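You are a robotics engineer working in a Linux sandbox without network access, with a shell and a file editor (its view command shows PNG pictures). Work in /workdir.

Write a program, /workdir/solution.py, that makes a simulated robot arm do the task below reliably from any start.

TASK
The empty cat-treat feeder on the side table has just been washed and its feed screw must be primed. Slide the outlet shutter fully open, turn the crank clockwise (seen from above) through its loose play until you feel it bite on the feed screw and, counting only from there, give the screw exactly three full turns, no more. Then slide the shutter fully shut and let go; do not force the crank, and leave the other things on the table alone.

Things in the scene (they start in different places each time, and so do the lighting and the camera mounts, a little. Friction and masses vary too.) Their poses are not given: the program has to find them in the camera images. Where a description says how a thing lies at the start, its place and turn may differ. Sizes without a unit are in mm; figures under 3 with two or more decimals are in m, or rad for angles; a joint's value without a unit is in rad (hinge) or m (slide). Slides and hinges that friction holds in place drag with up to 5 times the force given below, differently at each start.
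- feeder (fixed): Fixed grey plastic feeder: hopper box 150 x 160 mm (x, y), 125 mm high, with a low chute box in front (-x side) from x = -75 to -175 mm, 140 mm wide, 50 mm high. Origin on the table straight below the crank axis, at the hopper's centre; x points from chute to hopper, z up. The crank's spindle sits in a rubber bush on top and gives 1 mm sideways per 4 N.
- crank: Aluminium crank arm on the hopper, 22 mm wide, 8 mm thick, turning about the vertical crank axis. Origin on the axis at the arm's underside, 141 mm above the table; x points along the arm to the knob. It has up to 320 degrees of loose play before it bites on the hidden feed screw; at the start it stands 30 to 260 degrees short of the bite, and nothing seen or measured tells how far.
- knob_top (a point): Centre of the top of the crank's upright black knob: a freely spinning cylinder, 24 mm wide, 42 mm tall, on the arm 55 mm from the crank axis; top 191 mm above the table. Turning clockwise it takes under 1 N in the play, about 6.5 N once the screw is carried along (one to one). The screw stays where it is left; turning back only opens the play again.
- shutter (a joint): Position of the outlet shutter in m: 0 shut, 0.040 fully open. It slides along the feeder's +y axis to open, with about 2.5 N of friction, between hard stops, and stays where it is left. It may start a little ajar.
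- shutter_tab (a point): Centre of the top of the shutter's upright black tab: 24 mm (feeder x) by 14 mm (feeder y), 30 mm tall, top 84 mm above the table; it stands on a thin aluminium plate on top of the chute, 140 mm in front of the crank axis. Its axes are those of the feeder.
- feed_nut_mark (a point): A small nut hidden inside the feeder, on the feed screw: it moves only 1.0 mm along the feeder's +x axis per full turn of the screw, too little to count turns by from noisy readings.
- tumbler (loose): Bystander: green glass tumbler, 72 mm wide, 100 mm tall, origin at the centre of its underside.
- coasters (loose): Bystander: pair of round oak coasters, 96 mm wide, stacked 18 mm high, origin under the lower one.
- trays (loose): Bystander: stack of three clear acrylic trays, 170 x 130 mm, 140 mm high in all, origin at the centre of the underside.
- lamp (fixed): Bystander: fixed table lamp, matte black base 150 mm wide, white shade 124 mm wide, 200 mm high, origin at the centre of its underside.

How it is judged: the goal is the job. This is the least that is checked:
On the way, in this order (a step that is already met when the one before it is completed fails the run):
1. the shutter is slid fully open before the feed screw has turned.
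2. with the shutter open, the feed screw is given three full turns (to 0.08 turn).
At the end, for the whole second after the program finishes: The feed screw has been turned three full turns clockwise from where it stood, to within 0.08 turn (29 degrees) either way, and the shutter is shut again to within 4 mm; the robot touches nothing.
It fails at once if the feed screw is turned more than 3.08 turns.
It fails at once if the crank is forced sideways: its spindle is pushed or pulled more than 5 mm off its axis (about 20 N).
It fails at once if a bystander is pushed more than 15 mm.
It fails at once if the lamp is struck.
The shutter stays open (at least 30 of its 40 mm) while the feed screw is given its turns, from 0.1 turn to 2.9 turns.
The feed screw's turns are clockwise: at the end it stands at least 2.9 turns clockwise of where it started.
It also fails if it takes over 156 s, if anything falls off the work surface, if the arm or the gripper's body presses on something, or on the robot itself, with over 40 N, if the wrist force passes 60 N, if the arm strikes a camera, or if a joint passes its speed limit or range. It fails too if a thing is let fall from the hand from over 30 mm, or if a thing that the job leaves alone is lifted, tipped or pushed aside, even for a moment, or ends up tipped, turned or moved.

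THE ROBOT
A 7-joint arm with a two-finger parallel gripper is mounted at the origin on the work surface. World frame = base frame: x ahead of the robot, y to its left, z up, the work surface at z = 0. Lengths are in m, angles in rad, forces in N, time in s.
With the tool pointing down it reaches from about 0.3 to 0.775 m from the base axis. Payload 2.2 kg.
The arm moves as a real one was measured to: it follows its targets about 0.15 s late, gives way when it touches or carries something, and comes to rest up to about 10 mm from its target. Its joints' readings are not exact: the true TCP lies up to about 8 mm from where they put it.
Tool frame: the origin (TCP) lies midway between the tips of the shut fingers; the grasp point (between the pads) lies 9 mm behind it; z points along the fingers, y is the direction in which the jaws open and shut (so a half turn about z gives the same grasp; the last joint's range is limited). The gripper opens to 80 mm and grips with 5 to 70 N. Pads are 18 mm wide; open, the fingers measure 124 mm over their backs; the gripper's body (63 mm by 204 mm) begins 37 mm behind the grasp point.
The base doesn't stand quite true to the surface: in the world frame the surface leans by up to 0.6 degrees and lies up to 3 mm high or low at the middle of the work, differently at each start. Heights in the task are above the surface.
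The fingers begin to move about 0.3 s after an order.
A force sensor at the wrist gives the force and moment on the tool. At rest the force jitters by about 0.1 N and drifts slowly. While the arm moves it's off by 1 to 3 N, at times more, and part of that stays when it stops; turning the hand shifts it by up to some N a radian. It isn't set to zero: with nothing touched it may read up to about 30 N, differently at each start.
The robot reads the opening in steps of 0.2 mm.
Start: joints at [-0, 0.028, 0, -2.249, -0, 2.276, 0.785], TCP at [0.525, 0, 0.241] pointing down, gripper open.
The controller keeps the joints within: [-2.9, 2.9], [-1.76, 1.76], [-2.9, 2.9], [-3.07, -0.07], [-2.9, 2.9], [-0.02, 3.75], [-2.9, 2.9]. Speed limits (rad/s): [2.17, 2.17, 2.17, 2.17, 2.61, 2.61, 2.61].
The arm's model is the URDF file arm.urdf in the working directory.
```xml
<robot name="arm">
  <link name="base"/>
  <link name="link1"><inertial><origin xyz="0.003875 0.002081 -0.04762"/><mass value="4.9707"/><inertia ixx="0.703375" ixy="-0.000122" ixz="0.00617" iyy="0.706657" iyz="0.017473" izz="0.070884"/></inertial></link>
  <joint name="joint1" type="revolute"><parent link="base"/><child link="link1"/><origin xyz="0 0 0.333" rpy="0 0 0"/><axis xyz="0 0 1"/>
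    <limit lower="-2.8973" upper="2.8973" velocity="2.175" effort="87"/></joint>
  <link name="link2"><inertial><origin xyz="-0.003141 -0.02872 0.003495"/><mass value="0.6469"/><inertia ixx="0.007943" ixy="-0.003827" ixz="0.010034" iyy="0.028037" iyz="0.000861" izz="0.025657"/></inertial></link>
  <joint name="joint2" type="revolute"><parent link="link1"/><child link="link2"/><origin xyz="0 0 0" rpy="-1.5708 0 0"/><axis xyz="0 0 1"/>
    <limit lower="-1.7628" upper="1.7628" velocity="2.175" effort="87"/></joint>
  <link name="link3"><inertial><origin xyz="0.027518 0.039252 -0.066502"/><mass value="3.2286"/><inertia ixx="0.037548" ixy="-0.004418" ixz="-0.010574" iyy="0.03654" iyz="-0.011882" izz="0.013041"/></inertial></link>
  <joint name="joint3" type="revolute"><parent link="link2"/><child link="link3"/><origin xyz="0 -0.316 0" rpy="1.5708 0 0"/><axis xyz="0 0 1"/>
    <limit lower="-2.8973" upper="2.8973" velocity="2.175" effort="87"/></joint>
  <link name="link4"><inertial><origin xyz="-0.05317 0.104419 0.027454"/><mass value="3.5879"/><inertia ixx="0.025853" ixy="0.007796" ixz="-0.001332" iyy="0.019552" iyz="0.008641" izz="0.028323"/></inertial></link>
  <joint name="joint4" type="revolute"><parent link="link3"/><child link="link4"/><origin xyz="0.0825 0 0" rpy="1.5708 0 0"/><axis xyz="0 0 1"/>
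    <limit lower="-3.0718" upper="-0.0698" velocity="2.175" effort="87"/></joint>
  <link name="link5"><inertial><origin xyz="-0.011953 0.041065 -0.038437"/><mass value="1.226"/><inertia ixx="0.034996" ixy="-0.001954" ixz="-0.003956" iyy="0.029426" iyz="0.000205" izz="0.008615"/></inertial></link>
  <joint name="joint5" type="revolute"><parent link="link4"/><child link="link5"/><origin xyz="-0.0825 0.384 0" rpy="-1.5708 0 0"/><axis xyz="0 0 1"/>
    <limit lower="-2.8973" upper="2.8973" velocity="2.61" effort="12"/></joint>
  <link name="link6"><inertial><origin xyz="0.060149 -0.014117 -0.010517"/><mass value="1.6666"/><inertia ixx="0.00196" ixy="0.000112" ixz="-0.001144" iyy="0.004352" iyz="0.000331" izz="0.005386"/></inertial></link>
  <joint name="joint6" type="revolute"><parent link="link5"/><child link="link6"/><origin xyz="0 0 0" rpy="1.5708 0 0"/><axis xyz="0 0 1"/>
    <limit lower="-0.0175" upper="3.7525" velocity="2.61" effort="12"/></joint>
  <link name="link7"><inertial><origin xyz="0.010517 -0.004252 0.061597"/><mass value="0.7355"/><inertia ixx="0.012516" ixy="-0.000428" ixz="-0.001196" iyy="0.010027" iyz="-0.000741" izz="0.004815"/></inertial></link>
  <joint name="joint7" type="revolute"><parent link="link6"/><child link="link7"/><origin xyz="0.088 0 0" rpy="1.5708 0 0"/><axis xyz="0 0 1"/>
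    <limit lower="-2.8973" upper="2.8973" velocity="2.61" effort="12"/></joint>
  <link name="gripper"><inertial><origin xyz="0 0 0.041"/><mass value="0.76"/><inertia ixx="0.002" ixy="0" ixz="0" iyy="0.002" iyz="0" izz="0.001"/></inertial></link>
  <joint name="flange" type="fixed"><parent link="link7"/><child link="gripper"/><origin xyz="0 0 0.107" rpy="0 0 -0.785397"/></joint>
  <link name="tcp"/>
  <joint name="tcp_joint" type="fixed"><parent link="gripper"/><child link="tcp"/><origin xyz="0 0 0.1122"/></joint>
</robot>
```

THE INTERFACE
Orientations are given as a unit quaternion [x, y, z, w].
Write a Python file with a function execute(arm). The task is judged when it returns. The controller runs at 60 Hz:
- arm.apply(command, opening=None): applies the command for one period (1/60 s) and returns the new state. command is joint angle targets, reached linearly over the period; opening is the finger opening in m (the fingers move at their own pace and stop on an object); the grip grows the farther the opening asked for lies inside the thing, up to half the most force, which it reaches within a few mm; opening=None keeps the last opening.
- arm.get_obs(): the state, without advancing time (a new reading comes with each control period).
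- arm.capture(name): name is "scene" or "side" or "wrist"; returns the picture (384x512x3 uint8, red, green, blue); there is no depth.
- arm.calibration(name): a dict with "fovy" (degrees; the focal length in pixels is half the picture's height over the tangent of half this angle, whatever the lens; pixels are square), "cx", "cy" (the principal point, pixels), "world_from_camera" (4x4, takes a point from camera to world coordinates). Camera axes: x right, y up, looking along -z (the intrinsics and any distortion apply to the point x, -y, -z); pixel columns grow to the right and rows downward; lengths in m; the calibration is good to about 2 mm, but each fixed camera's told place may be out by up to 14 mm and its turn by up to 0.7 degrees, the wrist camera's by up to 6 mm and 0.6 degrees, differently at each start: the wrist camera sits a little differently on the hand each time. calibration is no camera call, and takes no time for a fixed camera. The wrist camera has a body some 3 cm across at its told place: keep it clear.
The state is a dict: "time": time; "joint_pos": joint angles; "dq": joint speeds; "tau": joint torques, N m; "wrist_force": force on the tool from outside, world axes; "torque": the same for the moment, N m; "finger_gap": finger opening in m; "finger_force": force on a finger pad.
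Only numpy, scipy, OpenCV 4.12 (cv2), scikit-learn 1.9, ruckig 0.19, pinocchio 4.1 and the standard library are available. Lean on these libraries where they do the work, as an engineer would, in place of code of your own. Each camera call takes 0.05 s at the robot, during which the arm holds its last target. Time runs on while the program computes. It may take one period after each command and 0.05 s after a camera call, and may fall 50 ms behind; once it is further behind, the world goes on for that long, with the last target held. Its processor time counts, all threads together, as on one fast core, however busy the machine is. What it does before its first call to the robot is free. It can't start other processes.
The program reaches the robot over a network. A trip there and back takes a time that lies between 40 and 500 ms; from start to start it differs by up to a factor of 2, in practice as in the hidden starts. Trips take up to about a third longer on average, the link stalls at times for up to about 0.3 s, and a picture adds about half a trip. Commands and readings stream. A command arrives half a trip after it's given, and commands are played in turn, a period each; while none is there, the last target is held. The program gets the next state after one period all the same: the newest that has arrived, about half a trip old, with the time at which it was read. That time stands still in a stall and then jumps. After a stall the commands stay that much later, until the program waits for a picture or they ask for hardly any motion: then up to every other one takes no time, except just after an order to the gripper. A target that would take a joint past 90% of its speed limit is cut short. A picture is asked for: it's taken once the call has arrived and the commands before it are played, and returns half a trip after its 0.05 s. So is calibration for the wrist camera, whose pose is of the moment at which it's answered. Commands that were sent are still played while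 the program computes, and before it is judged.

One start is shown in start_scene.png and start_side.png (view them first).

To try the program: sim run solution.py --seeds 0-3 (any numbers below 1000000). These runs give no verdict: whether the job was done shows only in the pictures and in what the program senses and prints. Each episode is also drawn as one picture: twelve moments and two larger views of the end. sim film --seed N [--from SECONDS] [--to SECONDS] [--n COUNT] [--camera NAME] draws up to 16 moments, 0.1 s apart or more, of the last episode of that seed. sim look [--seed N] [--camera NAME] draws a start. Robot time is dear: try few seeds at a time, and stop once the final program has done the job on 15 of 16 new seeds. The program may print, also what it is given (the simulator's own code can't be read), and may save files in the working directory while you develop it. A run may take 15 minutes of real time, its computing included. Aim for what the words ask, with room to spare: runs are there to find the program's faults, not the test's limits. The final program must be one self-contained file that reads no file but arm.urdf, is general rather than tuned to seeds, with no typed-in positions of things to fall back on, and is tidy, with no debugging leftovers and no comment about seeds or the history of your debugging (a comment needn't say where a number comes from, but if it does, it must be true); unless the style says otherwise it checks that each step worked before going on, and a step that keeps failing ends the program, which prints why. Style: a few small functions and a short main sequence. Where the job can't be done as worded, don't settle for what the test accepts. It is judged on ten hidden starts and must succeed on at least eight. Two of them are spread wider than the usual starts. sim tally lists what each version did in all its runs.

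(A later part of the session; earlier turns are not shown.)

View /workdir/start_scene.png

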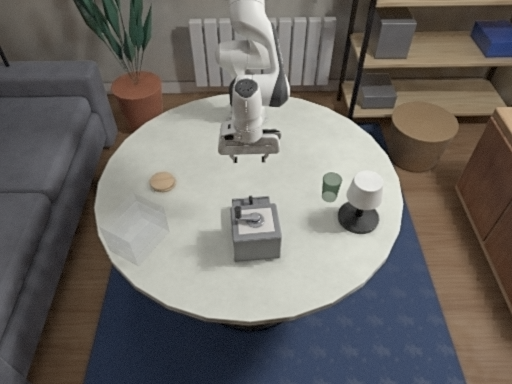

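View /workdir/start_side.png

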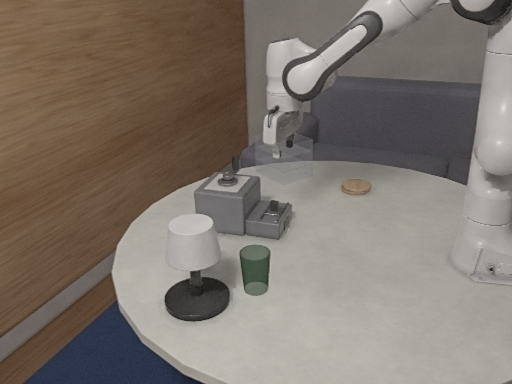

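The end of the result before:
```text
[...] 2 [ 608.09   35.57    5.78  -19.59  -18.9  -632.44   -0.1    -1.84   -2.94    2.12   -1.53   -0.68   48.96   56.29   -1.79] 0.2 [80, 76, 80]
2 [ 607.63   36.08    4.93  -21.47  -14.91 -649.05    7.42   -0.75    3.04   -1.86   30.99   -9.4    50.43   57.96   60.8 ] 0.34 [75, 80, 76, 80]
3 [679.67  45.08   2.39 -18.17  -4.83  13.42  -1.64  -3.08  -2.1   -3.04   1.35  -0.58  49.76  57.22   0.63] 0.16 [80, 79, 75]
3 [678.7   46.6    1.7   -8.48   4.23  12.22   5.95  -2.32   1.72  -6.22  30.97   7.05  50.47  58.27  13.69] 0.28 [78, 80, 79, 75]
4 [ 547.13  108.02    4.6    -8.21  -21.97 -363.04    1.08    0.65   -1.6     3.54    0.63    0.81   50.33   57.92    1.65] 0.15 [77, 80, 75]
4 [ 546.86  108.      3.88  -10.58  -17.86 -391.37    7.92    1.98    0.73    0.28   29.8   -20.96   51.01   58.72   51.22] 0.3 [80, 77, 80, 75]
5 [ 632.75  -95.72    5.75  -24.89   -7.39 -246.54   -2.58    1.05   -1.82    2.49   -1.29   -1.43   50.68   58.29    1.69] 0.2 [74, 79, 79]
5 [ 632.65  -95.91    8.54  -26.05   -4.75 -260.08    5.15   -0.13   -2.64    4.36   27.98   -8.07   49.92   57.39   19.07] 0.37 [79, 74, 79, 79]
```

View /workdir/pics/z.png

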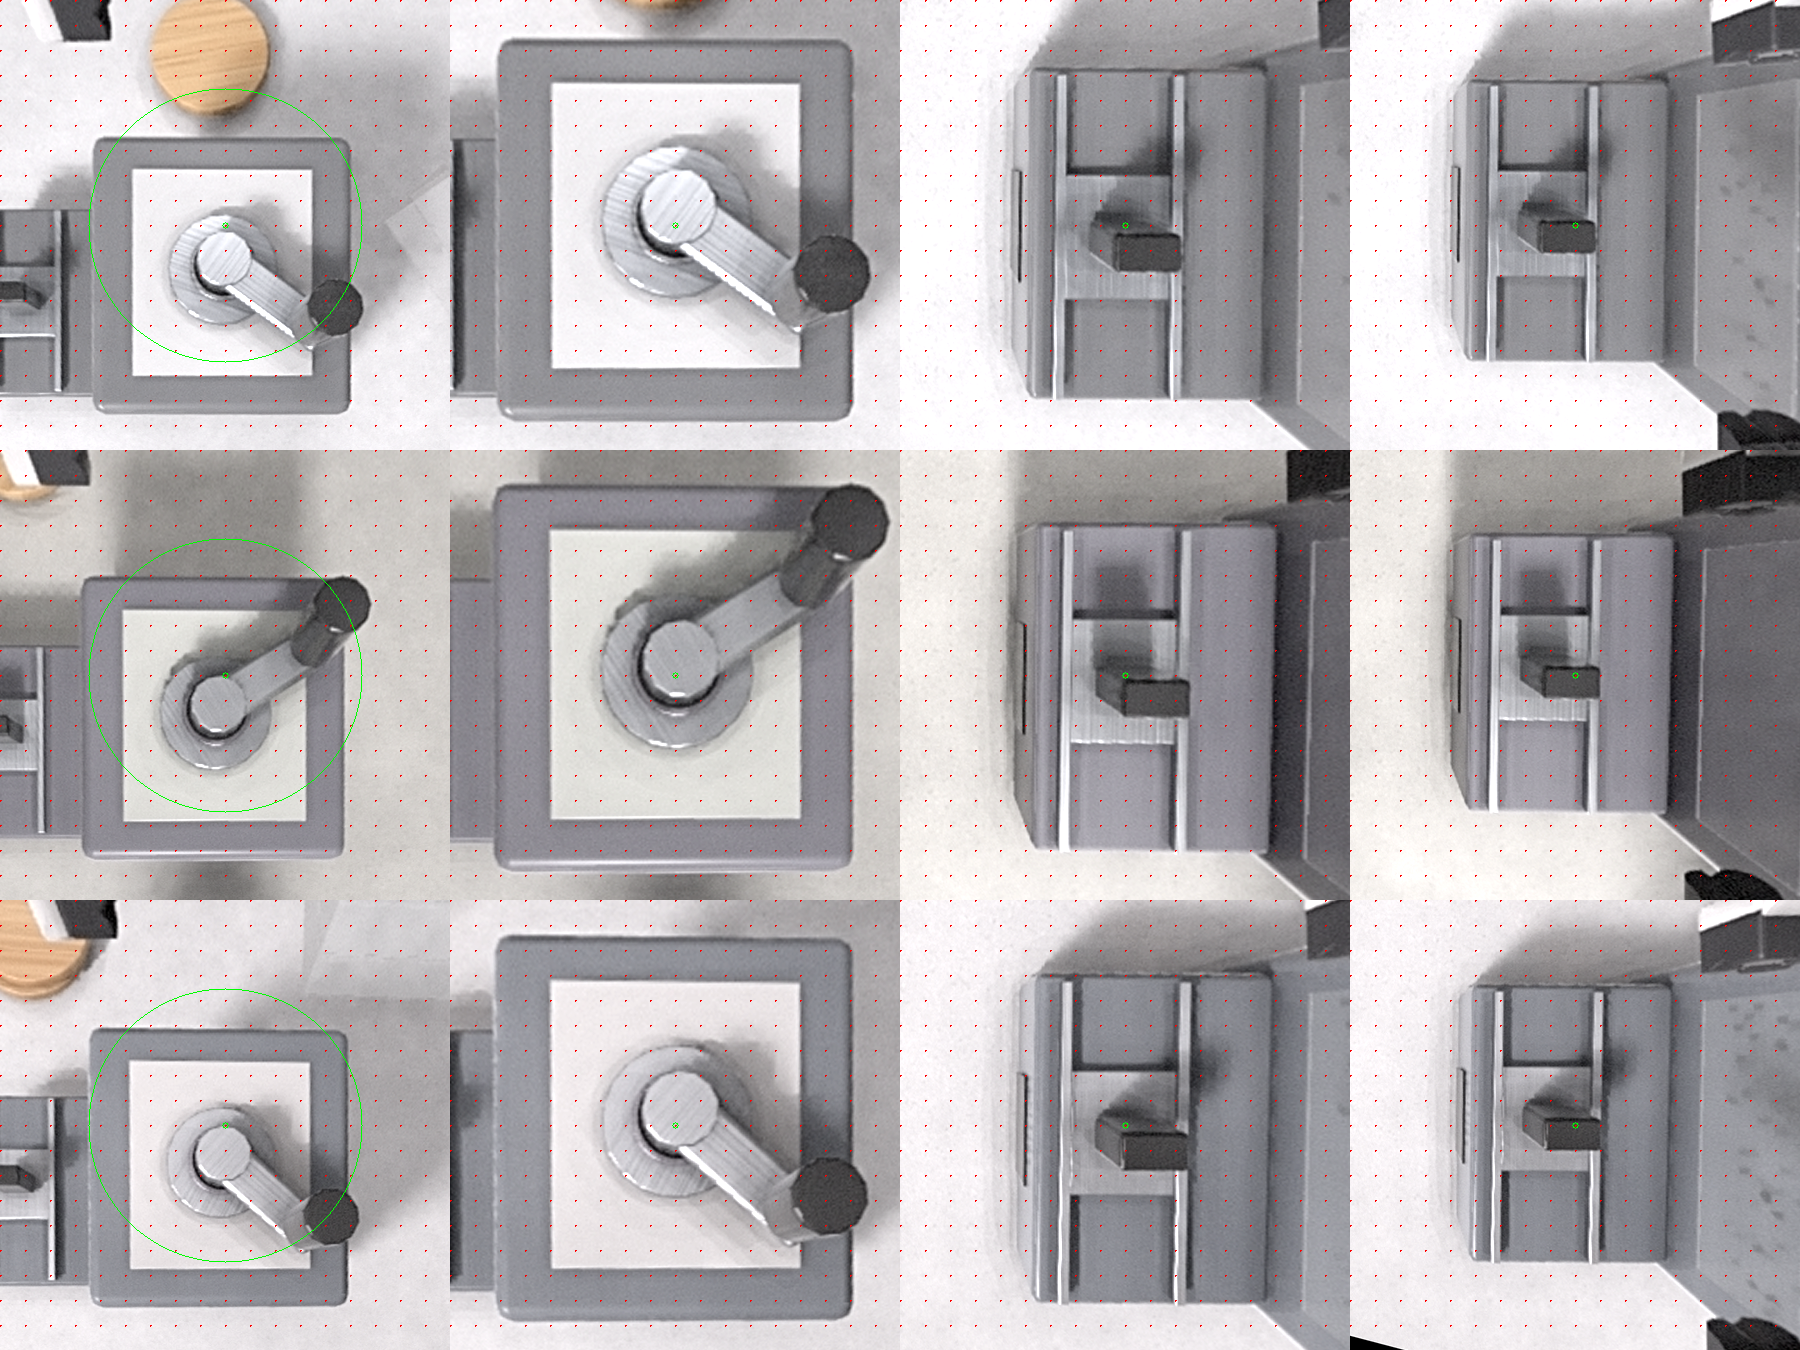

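```bash
cd /workdir; python3 - <<'E'
s=open('fit.py').read()
s=s.replace("LID_HALF,0]","LID_HALF,0,0,0]").replace("C=F.inverse()*w.hand*M","C=F.inverse()*lean(w.hand,v)*M").replace("v[14]/.05]","v[14]/.05,v[15:17]/.03]").replace("v[3:5]/.008","v[3:5]/.004")
s=s.replace("def edges","def lean(h,v): return pin.SE3(pin.exp3(np.r_[v[15:17],0])@h.rotation,h.translation)\ndef edges")
s=s.replace("F,M=dec(v,m);row=[]","F,M=dec(v,m);row=[]\n    for w in V:w.hand=lean(w.hand,v)")
open('fit.py','w').write(s)
E
python3 fit.py
```

View /workdir/pics/z.png

```text
0 [ 560.83 -138.4     6.88   -0.38   -0.33 -768.21   -0.54    3.07   -1.2    -1.06    3.2     1.2    48.76   56.07    1.36   20.95    4.42] 0.18 [77, 80, 79]
0 [ 561.09 -136.9     1.6     2.14    1.26 -772.61   -0.21    4.62    1.15   -0.12    7.12   -1.52   50.19   57.69   -4.24   25.1     3.74] 0.22 [79, 77, 80, 79]
1 [637.68 -12.92   5.17  -0.48  -0.3  -48.68  -0.4   -0.22  -2.07   0.36  -1.52  -0.82  49.67  57.18   1.56  24.71  15.54] 0.18 [78, 77, 80]
1 [639.36 -12.17  -0.07   1.41  -4.7  -49.73   0.04   0.64  -3.23   3.51   1.41  -0.31  50.37  58.    -0.79  26.25   8.07] 0.22 [79, 78, 77, 80]
2 [ 607.13   43.21    5.79   -0.42   -0.4  -632.44   -0.12   -1.67   -2.88    1.87   -1.52   -0.75   49.02   56.36   -4.14   30.22    3.6 ] 0.2 [80, 76, 80]
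2 [ 606.38   43.89    2.61   -0.75    1.95 -634.18   -0.18   -0.67    0.33    1.24    0.69   -1.37   50.31   57.84    6.24   31.48    6.33] 0.22 [75, 80, 76, 80]
3 [678.06  50.38   2.19  -0.36  -0.1   13.44  -1.82  -3.26  -2.09  -1.81   0.91  -0.73  49.88  57.35   2.41  19.95   6.51] 0.15 [80, 79, 75]
3 [677.96  52.67   0.76   5.97   0.32  11.98  -0.66  -3.    -1.07  -1.31   6.31  -0.45  50.37  57.95  10.7   28.11   7.04] 0.2 [78, 80, 79, 75]
4 [ 542.24  112.3     4.6    -0.17   -0.46 -363.22    0.99    0.66   -1.64    3.75    0.35    0.5    50.36   57.95    1.26   16.58   19.03] 0.12 [77, 80, 75]
4 [ 544.42  114.48    0.11    7.41   -3.72 -376.39    3.09    1.91   -4.43    6.03    9.5    -9.84   50.58   58.2    -4.12   25.64    9.13] 0.2 [80, 77, 80, 75]
5 [ 632.55  -88.28    5.91   -0.56   -0.18 -246.28   -2.58    1.32   -1.78    1.85   -1.23   -1.34   50.74   58.35   -0.93   28.65    0.45] 0.19 [74, 79, 79]
5 [ 632.44  -88.48    8.02   -0.58    0.39 -248.51   -2.01    0.74   -2.38    1.72    0.04   -2.69   50.21   57.75   -0.32   28.64    1.22] 0.21 [79, 74, 79, 79]
```

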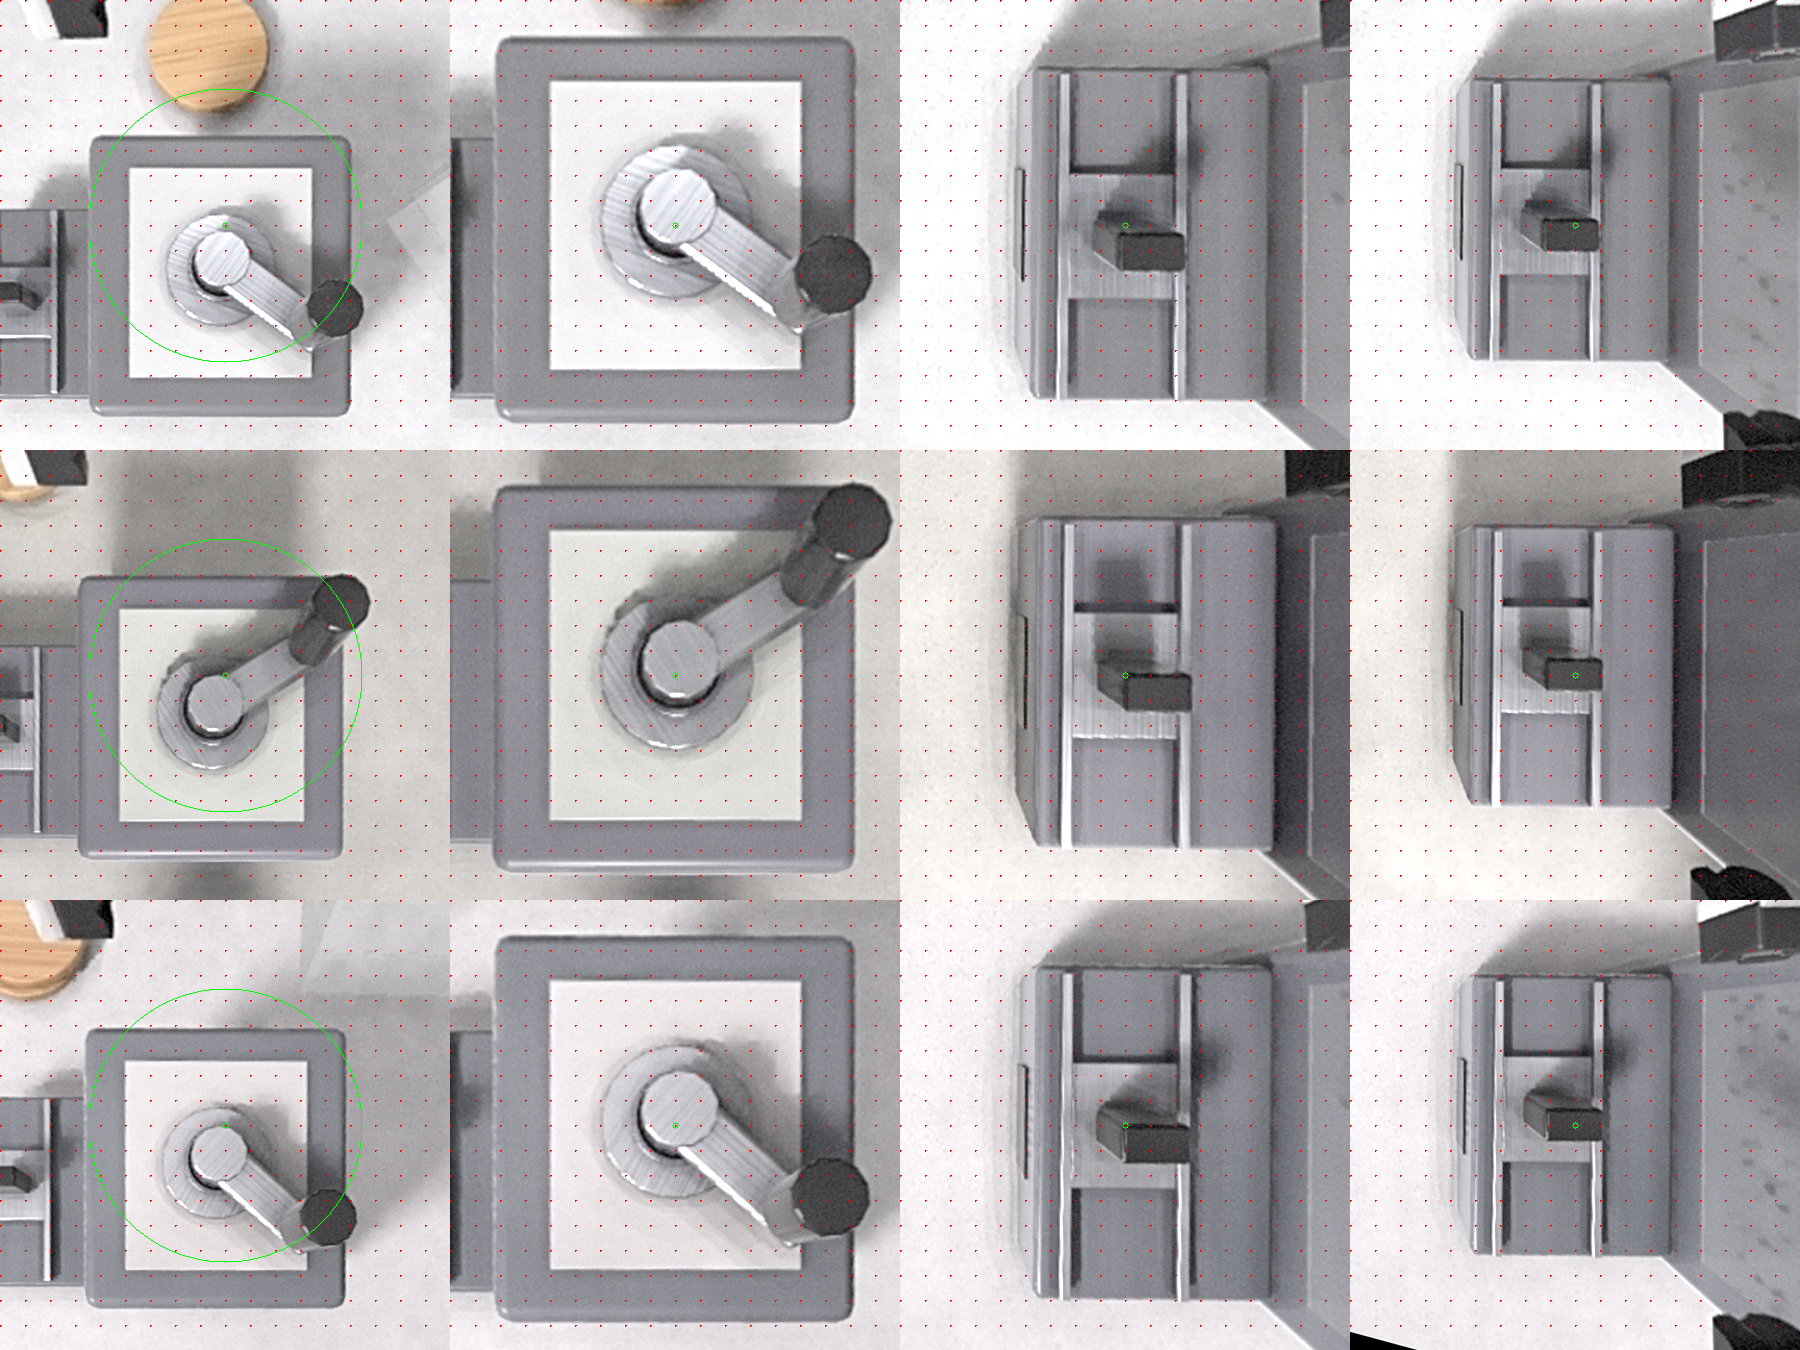

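```bash
cd /workdir; cat > a.py <<'E'
exec(open('base.py').read())
import pickle
np.set_printoptions(precision=2,suppress=True,linewidth=200)
G=MODEL.getFrameId('gripper')
for k in (0,1):
  out,log=pickle.load(open(f'd/p{k}.pkl','rb'))
  for n,im,c,s,q in out[2:]:
    qm=s['joint_pos'];J=pin.computeFrameJacobian(MODEL,DATA,qm,G,pin.LOCAL_WORLD_ALIGNED)
    K=np.diag([40,30,50,25,35,25,10.])+J.T@np.diag([750,750,750,15,15,15.])@J
    print(K@(q-qm), s['tau']-pin.computeGeneralizedGravity(MODEL,DATA,qm),1e3*pose_error(qm,fk(q).translation,fk(q).rotation))
E
python3 a.py
```

```text
[-0.   -0.02  0.01  0.02  0.    0.    0.  ] [-0.14 -0.27 -0.17  0.1  -0.08  0.04  0.08] [ 0.01  0.01  0.05  0.02 -0.05 -0.06]
[ 0.   -2.21  0.01  1.08 -0.   -0.55 -0.  ] [-0.07 -2.2  -0.04  1.04  0.07 -0.66 -0.04] [-4.14  0.    4.19 -0.02  6.8   0.05]
[-0.02 -0.32 -0.02  1.24 -0.    1.09  0.  ] [-0.22 -0.3  -0.12  1.14 -0.09  1.07  0.01] [  5.32  -0.04   0.98  -0.03 -18.54  -0.05]
[-0.92 -0.02 -0.5   1.24 -0.1   0.96 -0.41] [-1.16  0.   -0.73  1.28 -0.07  0.89 -0.46] [  5.15  -2.7    0.64  -0.71 -15.18  14.3 ]
[ 0.41 -0.12  0.57  1.24  0.06  0.95  0.33] [0.17 0.   0.41 1.16 0.03 0.89 0.48] [  5.04   2.05   0.8    0.87 -15.31 -11.82]
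[ 0.01  0.01  0.01 -0.01  0.   -0.   -0.  ] [ 0.02 -0.09  0.05  0.23  0.05 -0.05  0.04] [ 0.    0.02 -0.02  0.02  0.01  0.08]
[-0.01 -2.26 -0.01  1.1  -0.   -0.56  0.  ] [ 0.15 -1.95 -0.03  1.05  0.1  -0.62  0.01] [-4.21 -0.02  4.28 -0.01  6.78 -0.04]
[ 0.01 -0.31  0.01  1.24  0.    1.09 -0.  ] [-0.03 -0.08  0.03  1.17  0.12  1.03  0.02] [  5.34   0.02   0.98   0.02 -18.57   0.05]
[-0.97 -0.02 -0.54  1.23 -0.1   0.96 -0.41] [-1.03  0.31 -0.52  1.14 -0.16  0.84 -0.41] [  5.14  -2.8    0.63  -0.75 -15.19  14.21]
[ 0.51 -0.12  0.67  1.24  0.06  0.95  0.33] [0.47 0.18 0.67 1.12 0.07 0.95 0.38] [  5.01   2.26   0.8    0.87 -15.37 -11.71]
```

```bash
cd /workdir; cat > solution.py <<'E'
"""Prime the treat feeder: open the shutter, give the feed screw three turns, shut the shutter."""
from typing import NamedTuple

import cv2
import numpy as np
import pinocchio as pin
from scipy.ndimage import gaussian_filter1d, map_coordinates
from scipy.optimize import least_squares

DT = 1 / 60
TURN = 2 * np.pi
UP = np.array([0.0, 0.0, 1.0])
ATTEMPTS = 3

# The feeder, in its own frame (m). The lid is the pale panel on the hopper, as measured in pictures.
LID_HALF, LID_Z = (0.0503, 0.0579), 0.126
HOPPER_HALF = (0.075, 0.080)
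CHUTE_HALF, CHUTE_X, CHUTE_Z = (0.050, 0.070), -0.125, 0.050
TAB_HALF, TAB_X, TAB_FOOT, TAB_TOP = (0.012, 0.007), -0.140, 0.054, 0.084
SHUT, OPEN = 0.0, 0.040
CRANK_RADIUS, KNOB_RADIUS, KNOB_TOP = 0.055, 0.012, 0.191
SCREW_TURNS = 3

# Heights of the fingertips. The grips are high, so that the gripper's body passes over a
# tumbler next to the tab and over a lamp next to the knob.
TAB_GRIP_Z, TAB_LOOK_Z, KNOB_GRIP_Z, CLEAR_Z = 0.068, 0.150, 0.172, 0.280
JAWS_APART = 0.050

SLIDE_SPEED, CRANK_SPEED = 0.012, np.radians(45)            # m/s, rad/s
BUMP_FORCE, SLIDE_FORCE_LIMIT, CRANK_FORCE_LIMIT = 10, 28, 16  # N

# The arm behaves as a joint spring plus a spring at the flange, held back by joint friction.
JOINT_SPRING = np.diag([40.0, 30, 50, 25, 35, 25, 10])
FLANGE_SPRING = np.diag([750.0, 750, 750, 15, 15, 15])
JOINT_FRICTION = np.array([0.6, 0.8, 0.5, 0.9, 0.5, 0.6, 0.3])
HAND_STIFFNESS = 800  # N/m, roughly
LATENCY = 0.9         # s from a command until its effect shows in the readings, at most
Q_POSTURE = np.array([0, 0.028, 0, -2.249, 0, 2.276, 0.785])
Q_LOW = np.array([-2.8, -1.65, -2.8, -3.0, -2.8, 0.1, -2.8])
Q_HIGH = np.array([2.8, 1.65, 2.8, -0.2, 2.8, 3.65, 2.8])

MODEL = pin.buildModelFromUrdf("arm.urdf")
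DATA = MODEL.createData()
TCP, FLANGE = MODEL.getFrameId("tcp"), MODEL.getFrameId("gripper")


class Failure(Exception):
    """A step did not work and the job cannot go on."""


class Miss(Failure):
    """A step did not work, but may be tried again."""


# ---------------------------------------------------------------- geometry

def unit(angle):
    return np.stack([np.cos(angle), np.sin(angle), np.zeros_like(angle)], axis=-1)


def bearing(vector):
    return np.arctan2(vector[..., 1], vector[..., 0])


def upright(x, y, yaw, z=0.0):
    return pin.SE3(pin.exp3(yaw * UP), np.array([x, y, z]))


def place(pose, points):
    return np.asarray(points) @ pose.rotation.T + pose.translation


def hand_down(yaw, tilt=0.0):
    """Fingers down, camera side towards `yaw`, the tips swung `tilt` towards the camera side."""
    return pin.exp3(yaw * UP) @ pin.exp3(np.array([0, -tilt, 0.0])) @ np.diag([1.0, -1, -1])


def rectangle(half, z, count):
    """Points on the four sides of a level rectangle, and their outward normals."""
    sides = np.arange(4) * TURN / 4
    along = np.linspace(-0.85, 0.85, count)[:, None]
    points = np.vstack([unit(side) + along * unit(side + TURN / 4) for side in sides])
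    return points * np.r_[half, 0] + z * UP, np.repeat(unit(sides), count, axis=0)


# ---------------------------------------------------------------- motion

def fk(q):
    pin.framesForwardKinematics(MODEL, DATA, np.asarray(q))
    return DATA.oMf[TCP].copy()


def jacobian(q, frame):
    return pin.computeFrameJacobian(MODEL, DATA, q, frame, pin.LOCAL_WORLD_ALIGNED)


def pose_error(q, point, rotation):
    pose = fk(q)
    return np.r_[point - pose.translation, pin.log3(rotation @ pose.rotation.T)]


def ik(point, rotation, q):
    for _ in range(10):
        error = pose_error(q, point, rotation)
        if np.abs(error).max() < 1e-6:
            break
        q = q + np.linalg.lstsq(jacobian(q, TCP), error, rcond=None)[0]
    return q


def posture(point, rotation):
    """Joint angles for a pose, with the elbow up."""
    guess = Q_POSTURE.copy()
    guess[0] = bearing(point)
    guess[6] = (guess[6] + guess[0] - bearing(rotation[:, 0]) + np.pi) % TURN - np.pi
    return ik(point, rotation, guess)


def ease(seconds):
    u = np.linspace(0, 1, int(seconds / DT) + 2)[1:]
    return u ** 3 * (10 - 15 * u + 6 * u ** 2)


class Robot:
    """Streams targets to the arm, making up for its joint friction."""

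    def __init__(self, arm):
        self.arm = arm
        self.state = arm.get_obs()
        self.q = np.array(self.state["joint_pos"])
        self.heading = np.zeros(7)
        self.trim = np.zeros(3)
        self.force_zero = np.array(self.state["wrist_force"])
        self.rotation = fk(self.q).rotation
        self.target = self.position

    @property
    def position(self):
        return fk(self.state["joint_pos"]).translation

    @property
    def force(self):
        return self.state["wrist_force"] - self.force_zero

    def step(self, q, opening=None):
        if np.any(q < Q_LOW) or np.any(q > Q_HIGH):
            raise Failure("the move is out of the joints' range")
        self.heading = np.clip(self.heading + (q - self.q) / 0.001, -1, 1)
        self.q = q
        flange = jacobian(q, FLANGE)
        stiffness = JOINT_SPRING + flange.T @ FLANGE_SPRING @ flange
        lead = np.linalg.solve(stiffness, JOINT_FRICTION * self.heading)
        self.state = self.arm.apply(q + lead, opening)

    def aim(self, point):
        self.target = point
        self.step(ik(point + self.trim, self.rotation, self.q))

    def hold(self, seconds, opening=None):
        for _ in range(round(seconds / DT)):
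            self.step(self.q, opening)

    def mean_force(self):
        readings = []
        for _ in range(10):
            self.step(self.q)
            readings.append(self.force)
        return np.mean(readings, axis=0)

    def travel(self, point, rotation):
        """Free move in joint space, for use above everything on the table."""
        start, goal = self.q, posture(point, rotation)
        pace = np.array([0.7, 0.7, 0.7, 0.7, 1.0, 1.0, 1.4])
        for u in ease(0.7 + np.max(np.abs(goal - start) / pace)):
            self.step(start + u * (goal - start))
        self.target, self.rotation, self.trim = point, rotation, np.zeros(3)

    def line(self, point, speed=0.12, force_limit=np.inf):
        start = self.target
        for u in ease(0.4 + np.linalg.norm(point - start) / speed):
            self.aim(start + u * (point - start))
            if np.linalg.norm(self.force) > force_limit:
                raise Miss("the hand bumped into something")

    def settle(self):
        """Trim the command until the hand rests on its target, then zero the force sensor."""
        self.hold(LATENCY)
        for _ in range(3):
            error, start = self.target - self.position, self.trim
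            if np.linalg.norm(error) < 0.0015:
                break
            for u in ease(0.2):
                self.trim = start + u * error
                self.aim(self.target)
            self.hold(LATENCY)
        self.force_zero = self.force_zero + self.mean_force()

    def grip(self, point, width):
        """Come down on a part from just above it and close the fingers on it."""
        self.line(point + 0.030 * UP)
        self.settle()
        self.line(point, speed=0.025, force_limit=BUMP_FORCE)
        self.hold(0.6)
        if np.linalg.norm(self.force) > BUMP_FORCE / 2:
            raise Miss("the fingers landed on something")
        self.hold(1.6, opening=0.0)
        if abs(self.state["finger_gap"] - width) > 0.004:
            raise Miss(f"the fingers closed to {1000 * self.state['finger_gap']:.0f} mm")

    def let_go(self, height):
        """Take the load off the hand, open the fingers and rise."""
        self.line(self.target + self.mean_force() * [0.7, 0.7, 0] / HAND_STIFFNESS, speed=0.03)
        self.hold(1.2, opening=JAWS_APART)
        self.line(np.r_[self.target[:2], height])

    def picture(self):
        self.hold(0.5)
        pixels = self.arm.capture("wrist")
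        self.state = self.arm.get_obs()
        shade = np.log(pixels.mean(axis=2, dtype=np.float32) + 10)
        return Picture(cv2.GaussianBlur(shade, (0, 0), 0.7), fk(self.state["joint_pos"]))


# ---------------------------------------------------------------- vision

class Picture(NamedTuple):
    shade: np.ndarray  # log brightness
    hand: pin.SE3      # by the joint readings

    def sample(self, pixels):
        return map_coordinates(self.shade, [pixels[..., 1], pixels[..., 0]], order=1, mode="nearest")


class Camera(NamedTuple):
    focal: float
    centre: np.ndarray
    mount: pin.SE3     # on the hand
    lean: np.ndarray   # rotation from the hand's read orientation to its true one

    def pose(self, picture):
        return pin.SE3(self.lean @ picture.hand.rotation, picture.hand.translation) * self.mount

    def project(self, picture, points):
        local = place(self.pose(picture).inverse(), points)
        return self.centre + self.focal * local[..., :2] * [1, -1] / -local[..., 2:]

    def shade(self, picture, points):
        return picture.sample(self.project(picture, points))

    def contrast(self, picture, points, normals, reach):
        """How well an outline encloses something dark, from -1 to 1."""
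        rise = self.shade(picture, points + reach * normals) - self.shade(picture, points - reach * normals)
        return np.tanh(rise / 0.3).mean(axis=-1)


def told_camera(robot, picture):
    told = robot.arm.calibration("wrist")
    focal = picture.shade.shape[0] / 2 / np.tan(np.radians(told["fovy"]) / 2)
    mount = picture.hand.inverse() * pin.SE3(np.array(told["world_from_camera"]))
    return Camera(focal, np.array([told["cx"], told["cy"]]), mount, np.eye(3))


def match_lid(camera, picture, centre, span, cell, yaws):
    """Best (x, y, yaw) for the pale lid in its dark rim, matched on the picture seen as a plan."""
    margin = int(0.12 / cell)
    size = int(span / cell) + margin
    xs, ys = np.mgrid[-size:size + 1, -size:size + 1] * cell
    grid = np.dstack([xs + centre[0], ys + centre[1], np.full(xs.shape, LID_Z)])
    slope = np.dstack(np.gradient(cv2.GaussianBlur(camera.shade(picture, grid), (0, 0), 1.0)))
    slope /= np.linalg.norm(slope, axis=2, keepdims=True) + 0.03
    lid, outward = rectangle(LID_HALF, 0, 24)
    rim, _ = rectangle(np.subtract(HOPPER_HALF, 0.003), 0, 24)  # its edges are rounded
    points, rises = np.vstack([lid, rim]), np.vstack([-outward, 0.5 * outward])
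    matches = []
    for yaw in yaws:
        turn = upright(0, 0, yaw)
        template = np.zeros((2 * margin + 1, 2 * margin + 1, 2), np.float32)
        rows, cols, _ = np.rint(place(turn, points) / cell).astype(int).T + margin
        template[rows, cols] = place(turn, rises)[:, :2]
        _, score, _, (col, row) = cv2.minMaxLoc(cv2.matchTemplate(slope, template, cv2.TM_CCORR))
        matches.append((score, *grid[row + margin, col + margin, :2], yaw))
    return max(matches)[1:]


def chute_contrast(camera, picture, feeder):
    """Contrast along the three free sides of the chute."""
    points, normals = rectangle(CHUTE_HALF, CHUTE_Z, 12)
    free = normals[:, 0] < 0.5
    points = place(feeder, points[free] + [CHUTE_X, 0, 0])
    return camera.contrast(picture, points, normals[free] @ feeder.rotation.T, 0.010)


def lid_edges(camera, picture, guess):
    """Pixels on the lid's edges, with each edge's outward normal in the feeder's frame."""
    yaws = guess[2] + np.radians(np.arange(-4, 5))
    feeder = upright(*match_lid(camera, picture, guess, 0.035, 0.002, yaws))
    points, normals = rectangle(LID_HALF, LID_Z, 20)
    across = np.linspace(-0.005, 0.005, 101)[:, None]
    pixels = camera.project(picture, place(feeder, points[:, None] + across * normals[:, None]))
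    drop = -gaussian_filter1d(picture.sample(pixels), 5, axis=1, order=1)
    peak = drop.argmax(axis=1)
    sharp = (drop.max(axis=1) > 0.003) & (peak > 0) & (peak < len(across) - 1)
    return pixels[sharp, peak[sharp]], normals[sharp]


def fit_feeder(told, pictures, guess):
    """Fit the feeder's pose, the camera's mount and the hand's lean to the lid's edges."""
    edges = [lid_edges(told, picture, guess) for picture in pictures]
    spread = np.array([1, 1, 1, 0.005] + [0.003] * 3 + [0.006] * 3 + [0.03] * 2)

    def model(v):
        mount = told.mount * pin.SE3(pin.exp3(v[7:10]), v[4:7].copy())
        camera = told._replace(mount=mount, lean=pin.exp3(np.r_[v[10:], 0]))
        return upright(*(guess + v[:3]), z=v[3]), camera

    def misfit(v):
        feeder, camera = model(v)
        errors = []
        for picture, (pixels, normals) in zip(pictures, edges):
            eye = feeder.inverse() * camera.pose(picture)
            rays = np.c_[(pixels - camera.centre) * [1, -1], np.full(len(pixels), -camera.focal)]
            rays = rays @ eye.rotation.T
            depth = (LID_Z - eye.translation[2]) / rays[:, 2]
            hits = eye.translation + rays * depth[:, None]
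            beyond = (hits * normals).sum(axis=1) - np.abs(normals[:, :2]) @ LID_HALF
            errors.append(beyond / depth)
        return np.concatenate(errors)  # pixels

    def residuals(v):
        errors = misfit(v) / 0.6
        return np.r_[errors / (1 + errors ** 2) ** 0.25, v / spread]

    best = least_squares(residuals, np.zeros(len(spread)), x_scale=0.01, max_nfev=40).x
    if np.sum(np.abs(misfit(best)) < 1) < 50 * len(pictures):
        raise Miss("the feeder's lid was not recognised")
    return model(best)


def find_tab(camera, picture, feeder):
    """The tab's (x, y) in the feeder's frame, from its dark silhouette."""
    xs, ys = np.mgrid[-0.005:0.0051:0.001, SHUT - 0.008:OPEN + 0.008:0.0005]
    spots = np.c_[TAB_X + xs.ravel(), ys.ravel(), np.zeros(xs.size)]
    outline, normals = rectangle(TAB_HALF, 0, 8)
    points = spots[:, None] + outline
    eye = (feeder.inverse() * camera.pose(picture)).translation
    facing = ((eye - points) * normals).sum(axis=-1) > 0
    points[..., 2] = np.where(facing, TAB_FOOT, TAB_TOP)
    points, normals = place(feeder, points), normals @ feeder.rotation.T
    scores = sum(camera.contrast(picture, points, normals, reach) for reach in (0.001, 0.002, 0.004)) / 3
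    if scores.max() < 0.3:
        raise Miss("the shutter's tab was not seen")
    return spots[scores.argmax(), :2]


def find_knob(camera, picture, feeder):
    """The crank's bearing in the world, from the dark top of its knob."""
    angles = np.radians(np.arange(0, 360, 0.5))
    normals = unit(np.linspace(0, TURN, 32, endpoint=False))
    tops = feeder.translation + KNOB_TOP * UP + CRANK_RADIUS * unit(angles)
    points = tops[:, None] + KNOB_RADIUS * normals
    scores = sum(camera.contrast(picture, points, normals, reach) for reach in (0.002, 0.004, 0.006)) / 3
    if scores.max() < 0.3:
        raise Miss("the crank's knob was not seen")
    return angles[scores.argmax()]


# ---------------------------------------------------------------- steps of the job

def survey(robot):
    """Spot the feeder from high up, then measure it closely with the hand turned three ways."""
    robot.travel(np.array([0.50, 0.0, 0.55]), hand_down(0, tilt=np.radians(21)))
    overview = robot.picture()
    told = told_camera(robot, overview)
    below = told.pose(overview).translation
    x, y, yaw = match_lid(told, overview, below, 0.33, 0.003, np.radians(np.arange(0, 180, 3)))
    yaw = max(yaw + np.arange(4) * TURN / 4, key=lambda a: chute_contrast(told, overview, upright(x, y, a)))
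    pictures = [overview]
    for turn in np.radians([0, 90, 180]):
        robot.travel(np.array([x, y, CLEAR_Z]), hand_down(np.arctan2(y, x) + turn))
        pictures.append(robot.picture())
    feeder, camera = fit_feeder(told, pictures, np.array([x, y, yaw]))
    if chute_contrast(camera, overview, feeder) < 0.3:
        raise Miss("the feeder's chute was not seen")
    return feeder, camera


def tab_rotation(feeder):
    """Jaws along the slide, with the wrist camera kept away from the crank."""
    yaw = bearing(feeder.rotation[:, 0])
    reversed_hand = hand_down(yaw + np.pi)
    if abs(posture(place(feeder, [TAB_X, SHUT, TAB_GRIP_Z]), reversed_hand)[6]) < Q_HIGH[6] - 0.06:
        return reversed_hand
    return hand_down(yaw, tilt=np.radians(22))


def push_to_stop(robot, direction, distance):
    """Drag the held tab until the force rises above its friction near the expected stop."""
    start, drags = robot.position, [0.0]
    for _ in range(int((distance + 0.045) / SLIDE_SPEED / DT)):
        robot.aim(robot.target + SLIDE_SPEED * DT * direction)
        drag, remaining = -robot.force @ direction, distance - (robot.position - start) @ direction
        if np.linalg.norm(robot.force) > SLIDE_FORCE_LIMIT:
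            break
        if remaining > 0.006:
            drags.append(drag)
        elif drag > np.median(drags[-40:]) + 6:
            robot.hold(LATENCY)
            return
    raise Miss("the shutter's stop was not felt where it should be")


def slide_shutter(robot, feeder, camera, goal):
    """Slide the shutter to its stop at `goal` and check in a picture that it stayed there."""
    rotation = tab_rotation(feeder)
    robot.hold(DT, opening=JAWS_APART)
    robot.travel(place(feeder, [TAB_X, OPEN - goal, CLEAR_Z]), rotation)
    try:
        robot.line(place(feeder, [TAB_X, OPEN - goal, TAB_LOOK_Z]))
        x, y = find_tab(camera, robot.picture(), feeder)
        pads_to_tips = 0.009 * rotation[:, 2] * [1, 1, 0]
        robot.grip(place(feeder, [x, y, TAB_GRIP_Z]) + pads_to_tips, 2 * TAB_HALF[1])
        push_to_stop(robot, feeder.rotation[:, 1] * np.sign(goal - OPEN / 2), abs(goal - y))
    finally:
        robot.let_go(TAB_LOOK_Z)
        picture = robot.picture()
        robot.line(np.r_[robot.target[:2], CLEAR_Z])
    _, y = find_tab(camera, picture, feeder)
    if abs(y - goal) > 0.004:
        raise Miss(f"the shutter is seen at {1000 * y:.0f} mm")
    print(f"shutter at its stop, seen at {1000 * y:.1f} mm")


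def take_knob(robot, feeder, camera):
    """Grip the knob; returns the crank's bearing."""
    axis = feeder.translation
    robot.travel(axis + CLEAR_Z * UP, hand_down(bearing(axis) + TURN / 4))
    angle = find_knob(camera, robot.picture(), feeder)
    knob = axis + CRANK_RADIUS * unit(angle)
    robot.line(knob + (KNOB_TOP + 0.05) * UP)
    try:
        robot.grip(knob + KNOB_GRIP_Z * UP, 2 * KNOB_RADIUS)
    except Miss:
        robot.let_go(CLEAR_Z)
        raise
    return angle


class Crank:
    """The held crank. Angles are clockwise from where it was gripped."""

    def __init__(self, robot, start):
        self.robot, self.start = robot, start
        self.centre = robot.target - CRANK_RADIUS * unit(start)
        self.commanded = self.angle = 0.0
        self.angles, self.drags = [], []

    def feel(self):
        robot = self.robot
        heading = bearing(robot.position - self.centre)
        self.angle += (self.start - heading - self.angle + np.pi) % TURN - np.pi
        self.angles.append(self.angle)
        self.drags.append(robot.force @ unit(heading + TURN / 4))
        if np.linalg.norm(robot.force[:2]) > CRANK_FORCE_LIMIT:
            raise Failure("the crank resists too much")
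        if abs(robot.state["finger_gap"] - 2 * KNOB_RADIUS) > 0.005:
            raise Failure("the knob slipped from the fingers")

    def turn_to(self, goal):
        steps = int(abs(goal - self.commanded) / CRANK_SPEED / DT) + 1
        path = np.r_[np.full(30, self.commanded), np.linspace(self.commanded, goal, steps),
                     np.full(30 + int(LATENCY / DT), goal)]
        for angle in gaussian_filter1d(path, 7, mode="nearest"):
            self.robot.aim(self.centre + CRANK_RADIUS * unit(self.start - angle))
            self.feel()
        self.commanded = goal

    def bite(self):
        """Where the drag stepped up in the first turn. The second turn, all under load, is the
        reference: that cancels the force errors that depend on the hand's place and motion."""
        angles = np.maximum.accumulate(self.angles)
        grid = np.radians(np.arange(8, 320))
        drags = gaussian_filter1d(self.drags, 2)
        slack = np.interp(grid + TURN, angles, drags) - np.interp(grid, angles, drags)
        splits = np.arange(8, len(grid) - 30)
        split = min(splits, key=lambda n: n * slack[:n].var() + np.sum(slack[n:] ** 2))
        rise = slack[:split].mean() - slack[split:].mean()
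        if rise < 2:
            raise Failure("no bite was felt")
        print(f"bite felt after {np.degrees(grid[split]):.0f} degrees: {rise:.1f} N more drag")
        return grid[split]


def prime_screw(robot, start):
    """Turn the held crank through its play and on until the screw has had its turns."""
    crank = Crank(robot, start)
    try:
        crank.turn_to(2 * TURN)
        bite = crank.bite()
        goal = bite + SCREW_TURNS * TURN
        crank.turn_to(goal)
        for _ in range(ATTEMPTS):
            if goal - crank.angle > np.radians(3):
                crank.turn_to(crank.commanded + goal - crank.angle)
        turns = (max(crank.angles) - bite) / TURN
        if abs(turns - SCREW_TURNS) > 0.04:
            raise Failure(f"the screw was given {turns:.2f} turns")
        print(f"screw given {turns:.3f} turns")
        crank.turn_to(crank.angle - np.radians(12))  # into the play, so letting go moves nothing
    finally:
        robot.let_go(CLEAR_Z)


def attempt(step, *args):
    for _ in range(ATTEMPTS):
        try:
            return step(*args)
        except Miss as miss:
            print(f"{step.__name__}: {miss}")
    raise Failure(f"{step.__name__} failed {ATTEMPTS} times")


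def execute(arm):
    robot = Robot(arm)
    try:
        feeder, camera = attempt(survey, robot)
        attempt(slide_shutter, robot, feeder, camera, OPEN)
        crank_bearing = attempt(take_knob, robot, feeder, camera)
        prime_screw(robot, crank_bearing)
        attempt(slide_shutter, robot, feeder, camera, SHUT)
        print("feeder primed")
    except Failure as failure:
        print(f"stopped: {failure}")
    robot.hold(0.5)
E
cat > tail.py <<'E'

# ---- development logging
import pickle,os
_LOG=dict(s=[],pics=[],ev=[])
class _Arm:
    def __init__(s,a): s.a=a
    def apply(s,q,o=None):
        st=s.a.apply(q,o); _LOG['s'].append(np.r_[st['time'],q,st['joint_pos'],st['wrist_force'],st['finger_gap'],_R[0].q,st['torque']]); return st
    def get_obs(s): return s.a.get_obs()
    def capture(s,n):
        p=s.a.capture(n); _LOG['pics'].append((p,s.a.get_obs()['joint_pos'])); return p
    def calibration(s,n):
        c=s.a.calibration(n); _LOG['cal']=c; return c
_R=[]
def _wrap(f,name):
    def g(*a,**k):
        i=len(_LOG['s']); r=None
        try: r=f(*a,**k); return r
        finally:
            _LOG['ev'].append((name,i,len(_LOG['s']),len(_LOG['pics']),r if name!='fit_feeder' else None, _R[0].force_zero.copy(),_R[0].target.copy()))
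            if name=='fit_feeder' and r: _LOG['fit']=(r[0].homogeneous,r[1].mount.homogeneous,r[1].lean)
            if name=='grip': print('  grip t=%.1f'%_R[0].state['time'],'F',_R[0].force.round(1),'err',(1e3*(_R[0].position-_R[0].target)).round(1),'gap',round(1e3*_R[0].state['finger_gap'],1))
    g.__name__=name; return g
for _n in('fit_feeder','find_tab','find_knob','push_to_stop','prime_screw'): globals()[_n]=_wrap(globals()[_n],_n)
for _n in('grip','settle','let_go'): setattr(Robot,_n,_wrap(getattr(Robot,_n),_n))
_i=Robot.__init__
def _init(s,a): _i(s,a); _R.append(s)
Robot.__init__=_init
_ex=execute
def execute(arm):
    try: _ex(_Arm(arm))
    finally:
        k=len([f for f in os.listdir('d') if f.startswith('r')]); _LOG['s']=np.array(_LOG['s'])
        pickle.dump(_LOG,open(f'd/r{k}.pkl','wb')); print('log',k)
E
cat > off.py <<'E'
from solution import *
import pickle,time
np.set_printoptions(precision=2,suppress=True,linewidth=200)
def pic(im,h): return Picture(cv2.GaussianBlur(np.log(im.mean(axis=2,dtype=np.float32)+10),(0,0),.7),h)
for k in range(6):
    out,cal,m,p=pickle.load(open(f'd/s{k}.pkl','rb'));P=[pic(o[0],pin.SE3(o[1])) for o in out]
    told=Camera(192/np.tan(np.radians(cal['fovy'])/2),np.array([cal['cx'],cal['cy']]),pin.SE3(m),np.eye(3))
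    t=time.time();x,y,yaw=match_lid(told,P[0],told.pose(P[0]).translation,.33,.003,np.radians(np.arange(0,180,3)))
    c=np.array([chute_contrast(told,P[0],upright(x,y,yaw+a*TURN/4)) for a in range(4)]);yaw+=c.argmax()*TURN/4
    F,C=fit_feeder(told,P[:4],np.array([x,y,yaw]))
    print(k,c,round(chute_contrast(C,P[0],F),2),F.translation*1e3,np.degrees([find_knob(C,p,F) for p in P[1:4]]),find_tab(C,P[4],F)*1e3 if k!=3 else 0,round(time.time()-t,2))
E
python3 off.py
```

```text
0 [0.1  0.03 0.69 0.04] 0.68 [ 560.98 -137.46    1.14] [350.  351.5 351.5] [-142.     2.5] 0.45
Traceback (most recent call last):
  File "/workdir/off.py", line 10, in <module>
    F,C=fit_feeder(told,P[:4],np.array([x,y,yaw]))
        ~~~~~~~~~~^^^^^^^^^^^^^^^^^^^^^^^^^^^^^^^^
  File "/workdir/solution.py", line 335, in fit_feeder
    raise Miss("the feeder's lid was not recognised")
solution.Miss: the feeder's lid was not recognised
```

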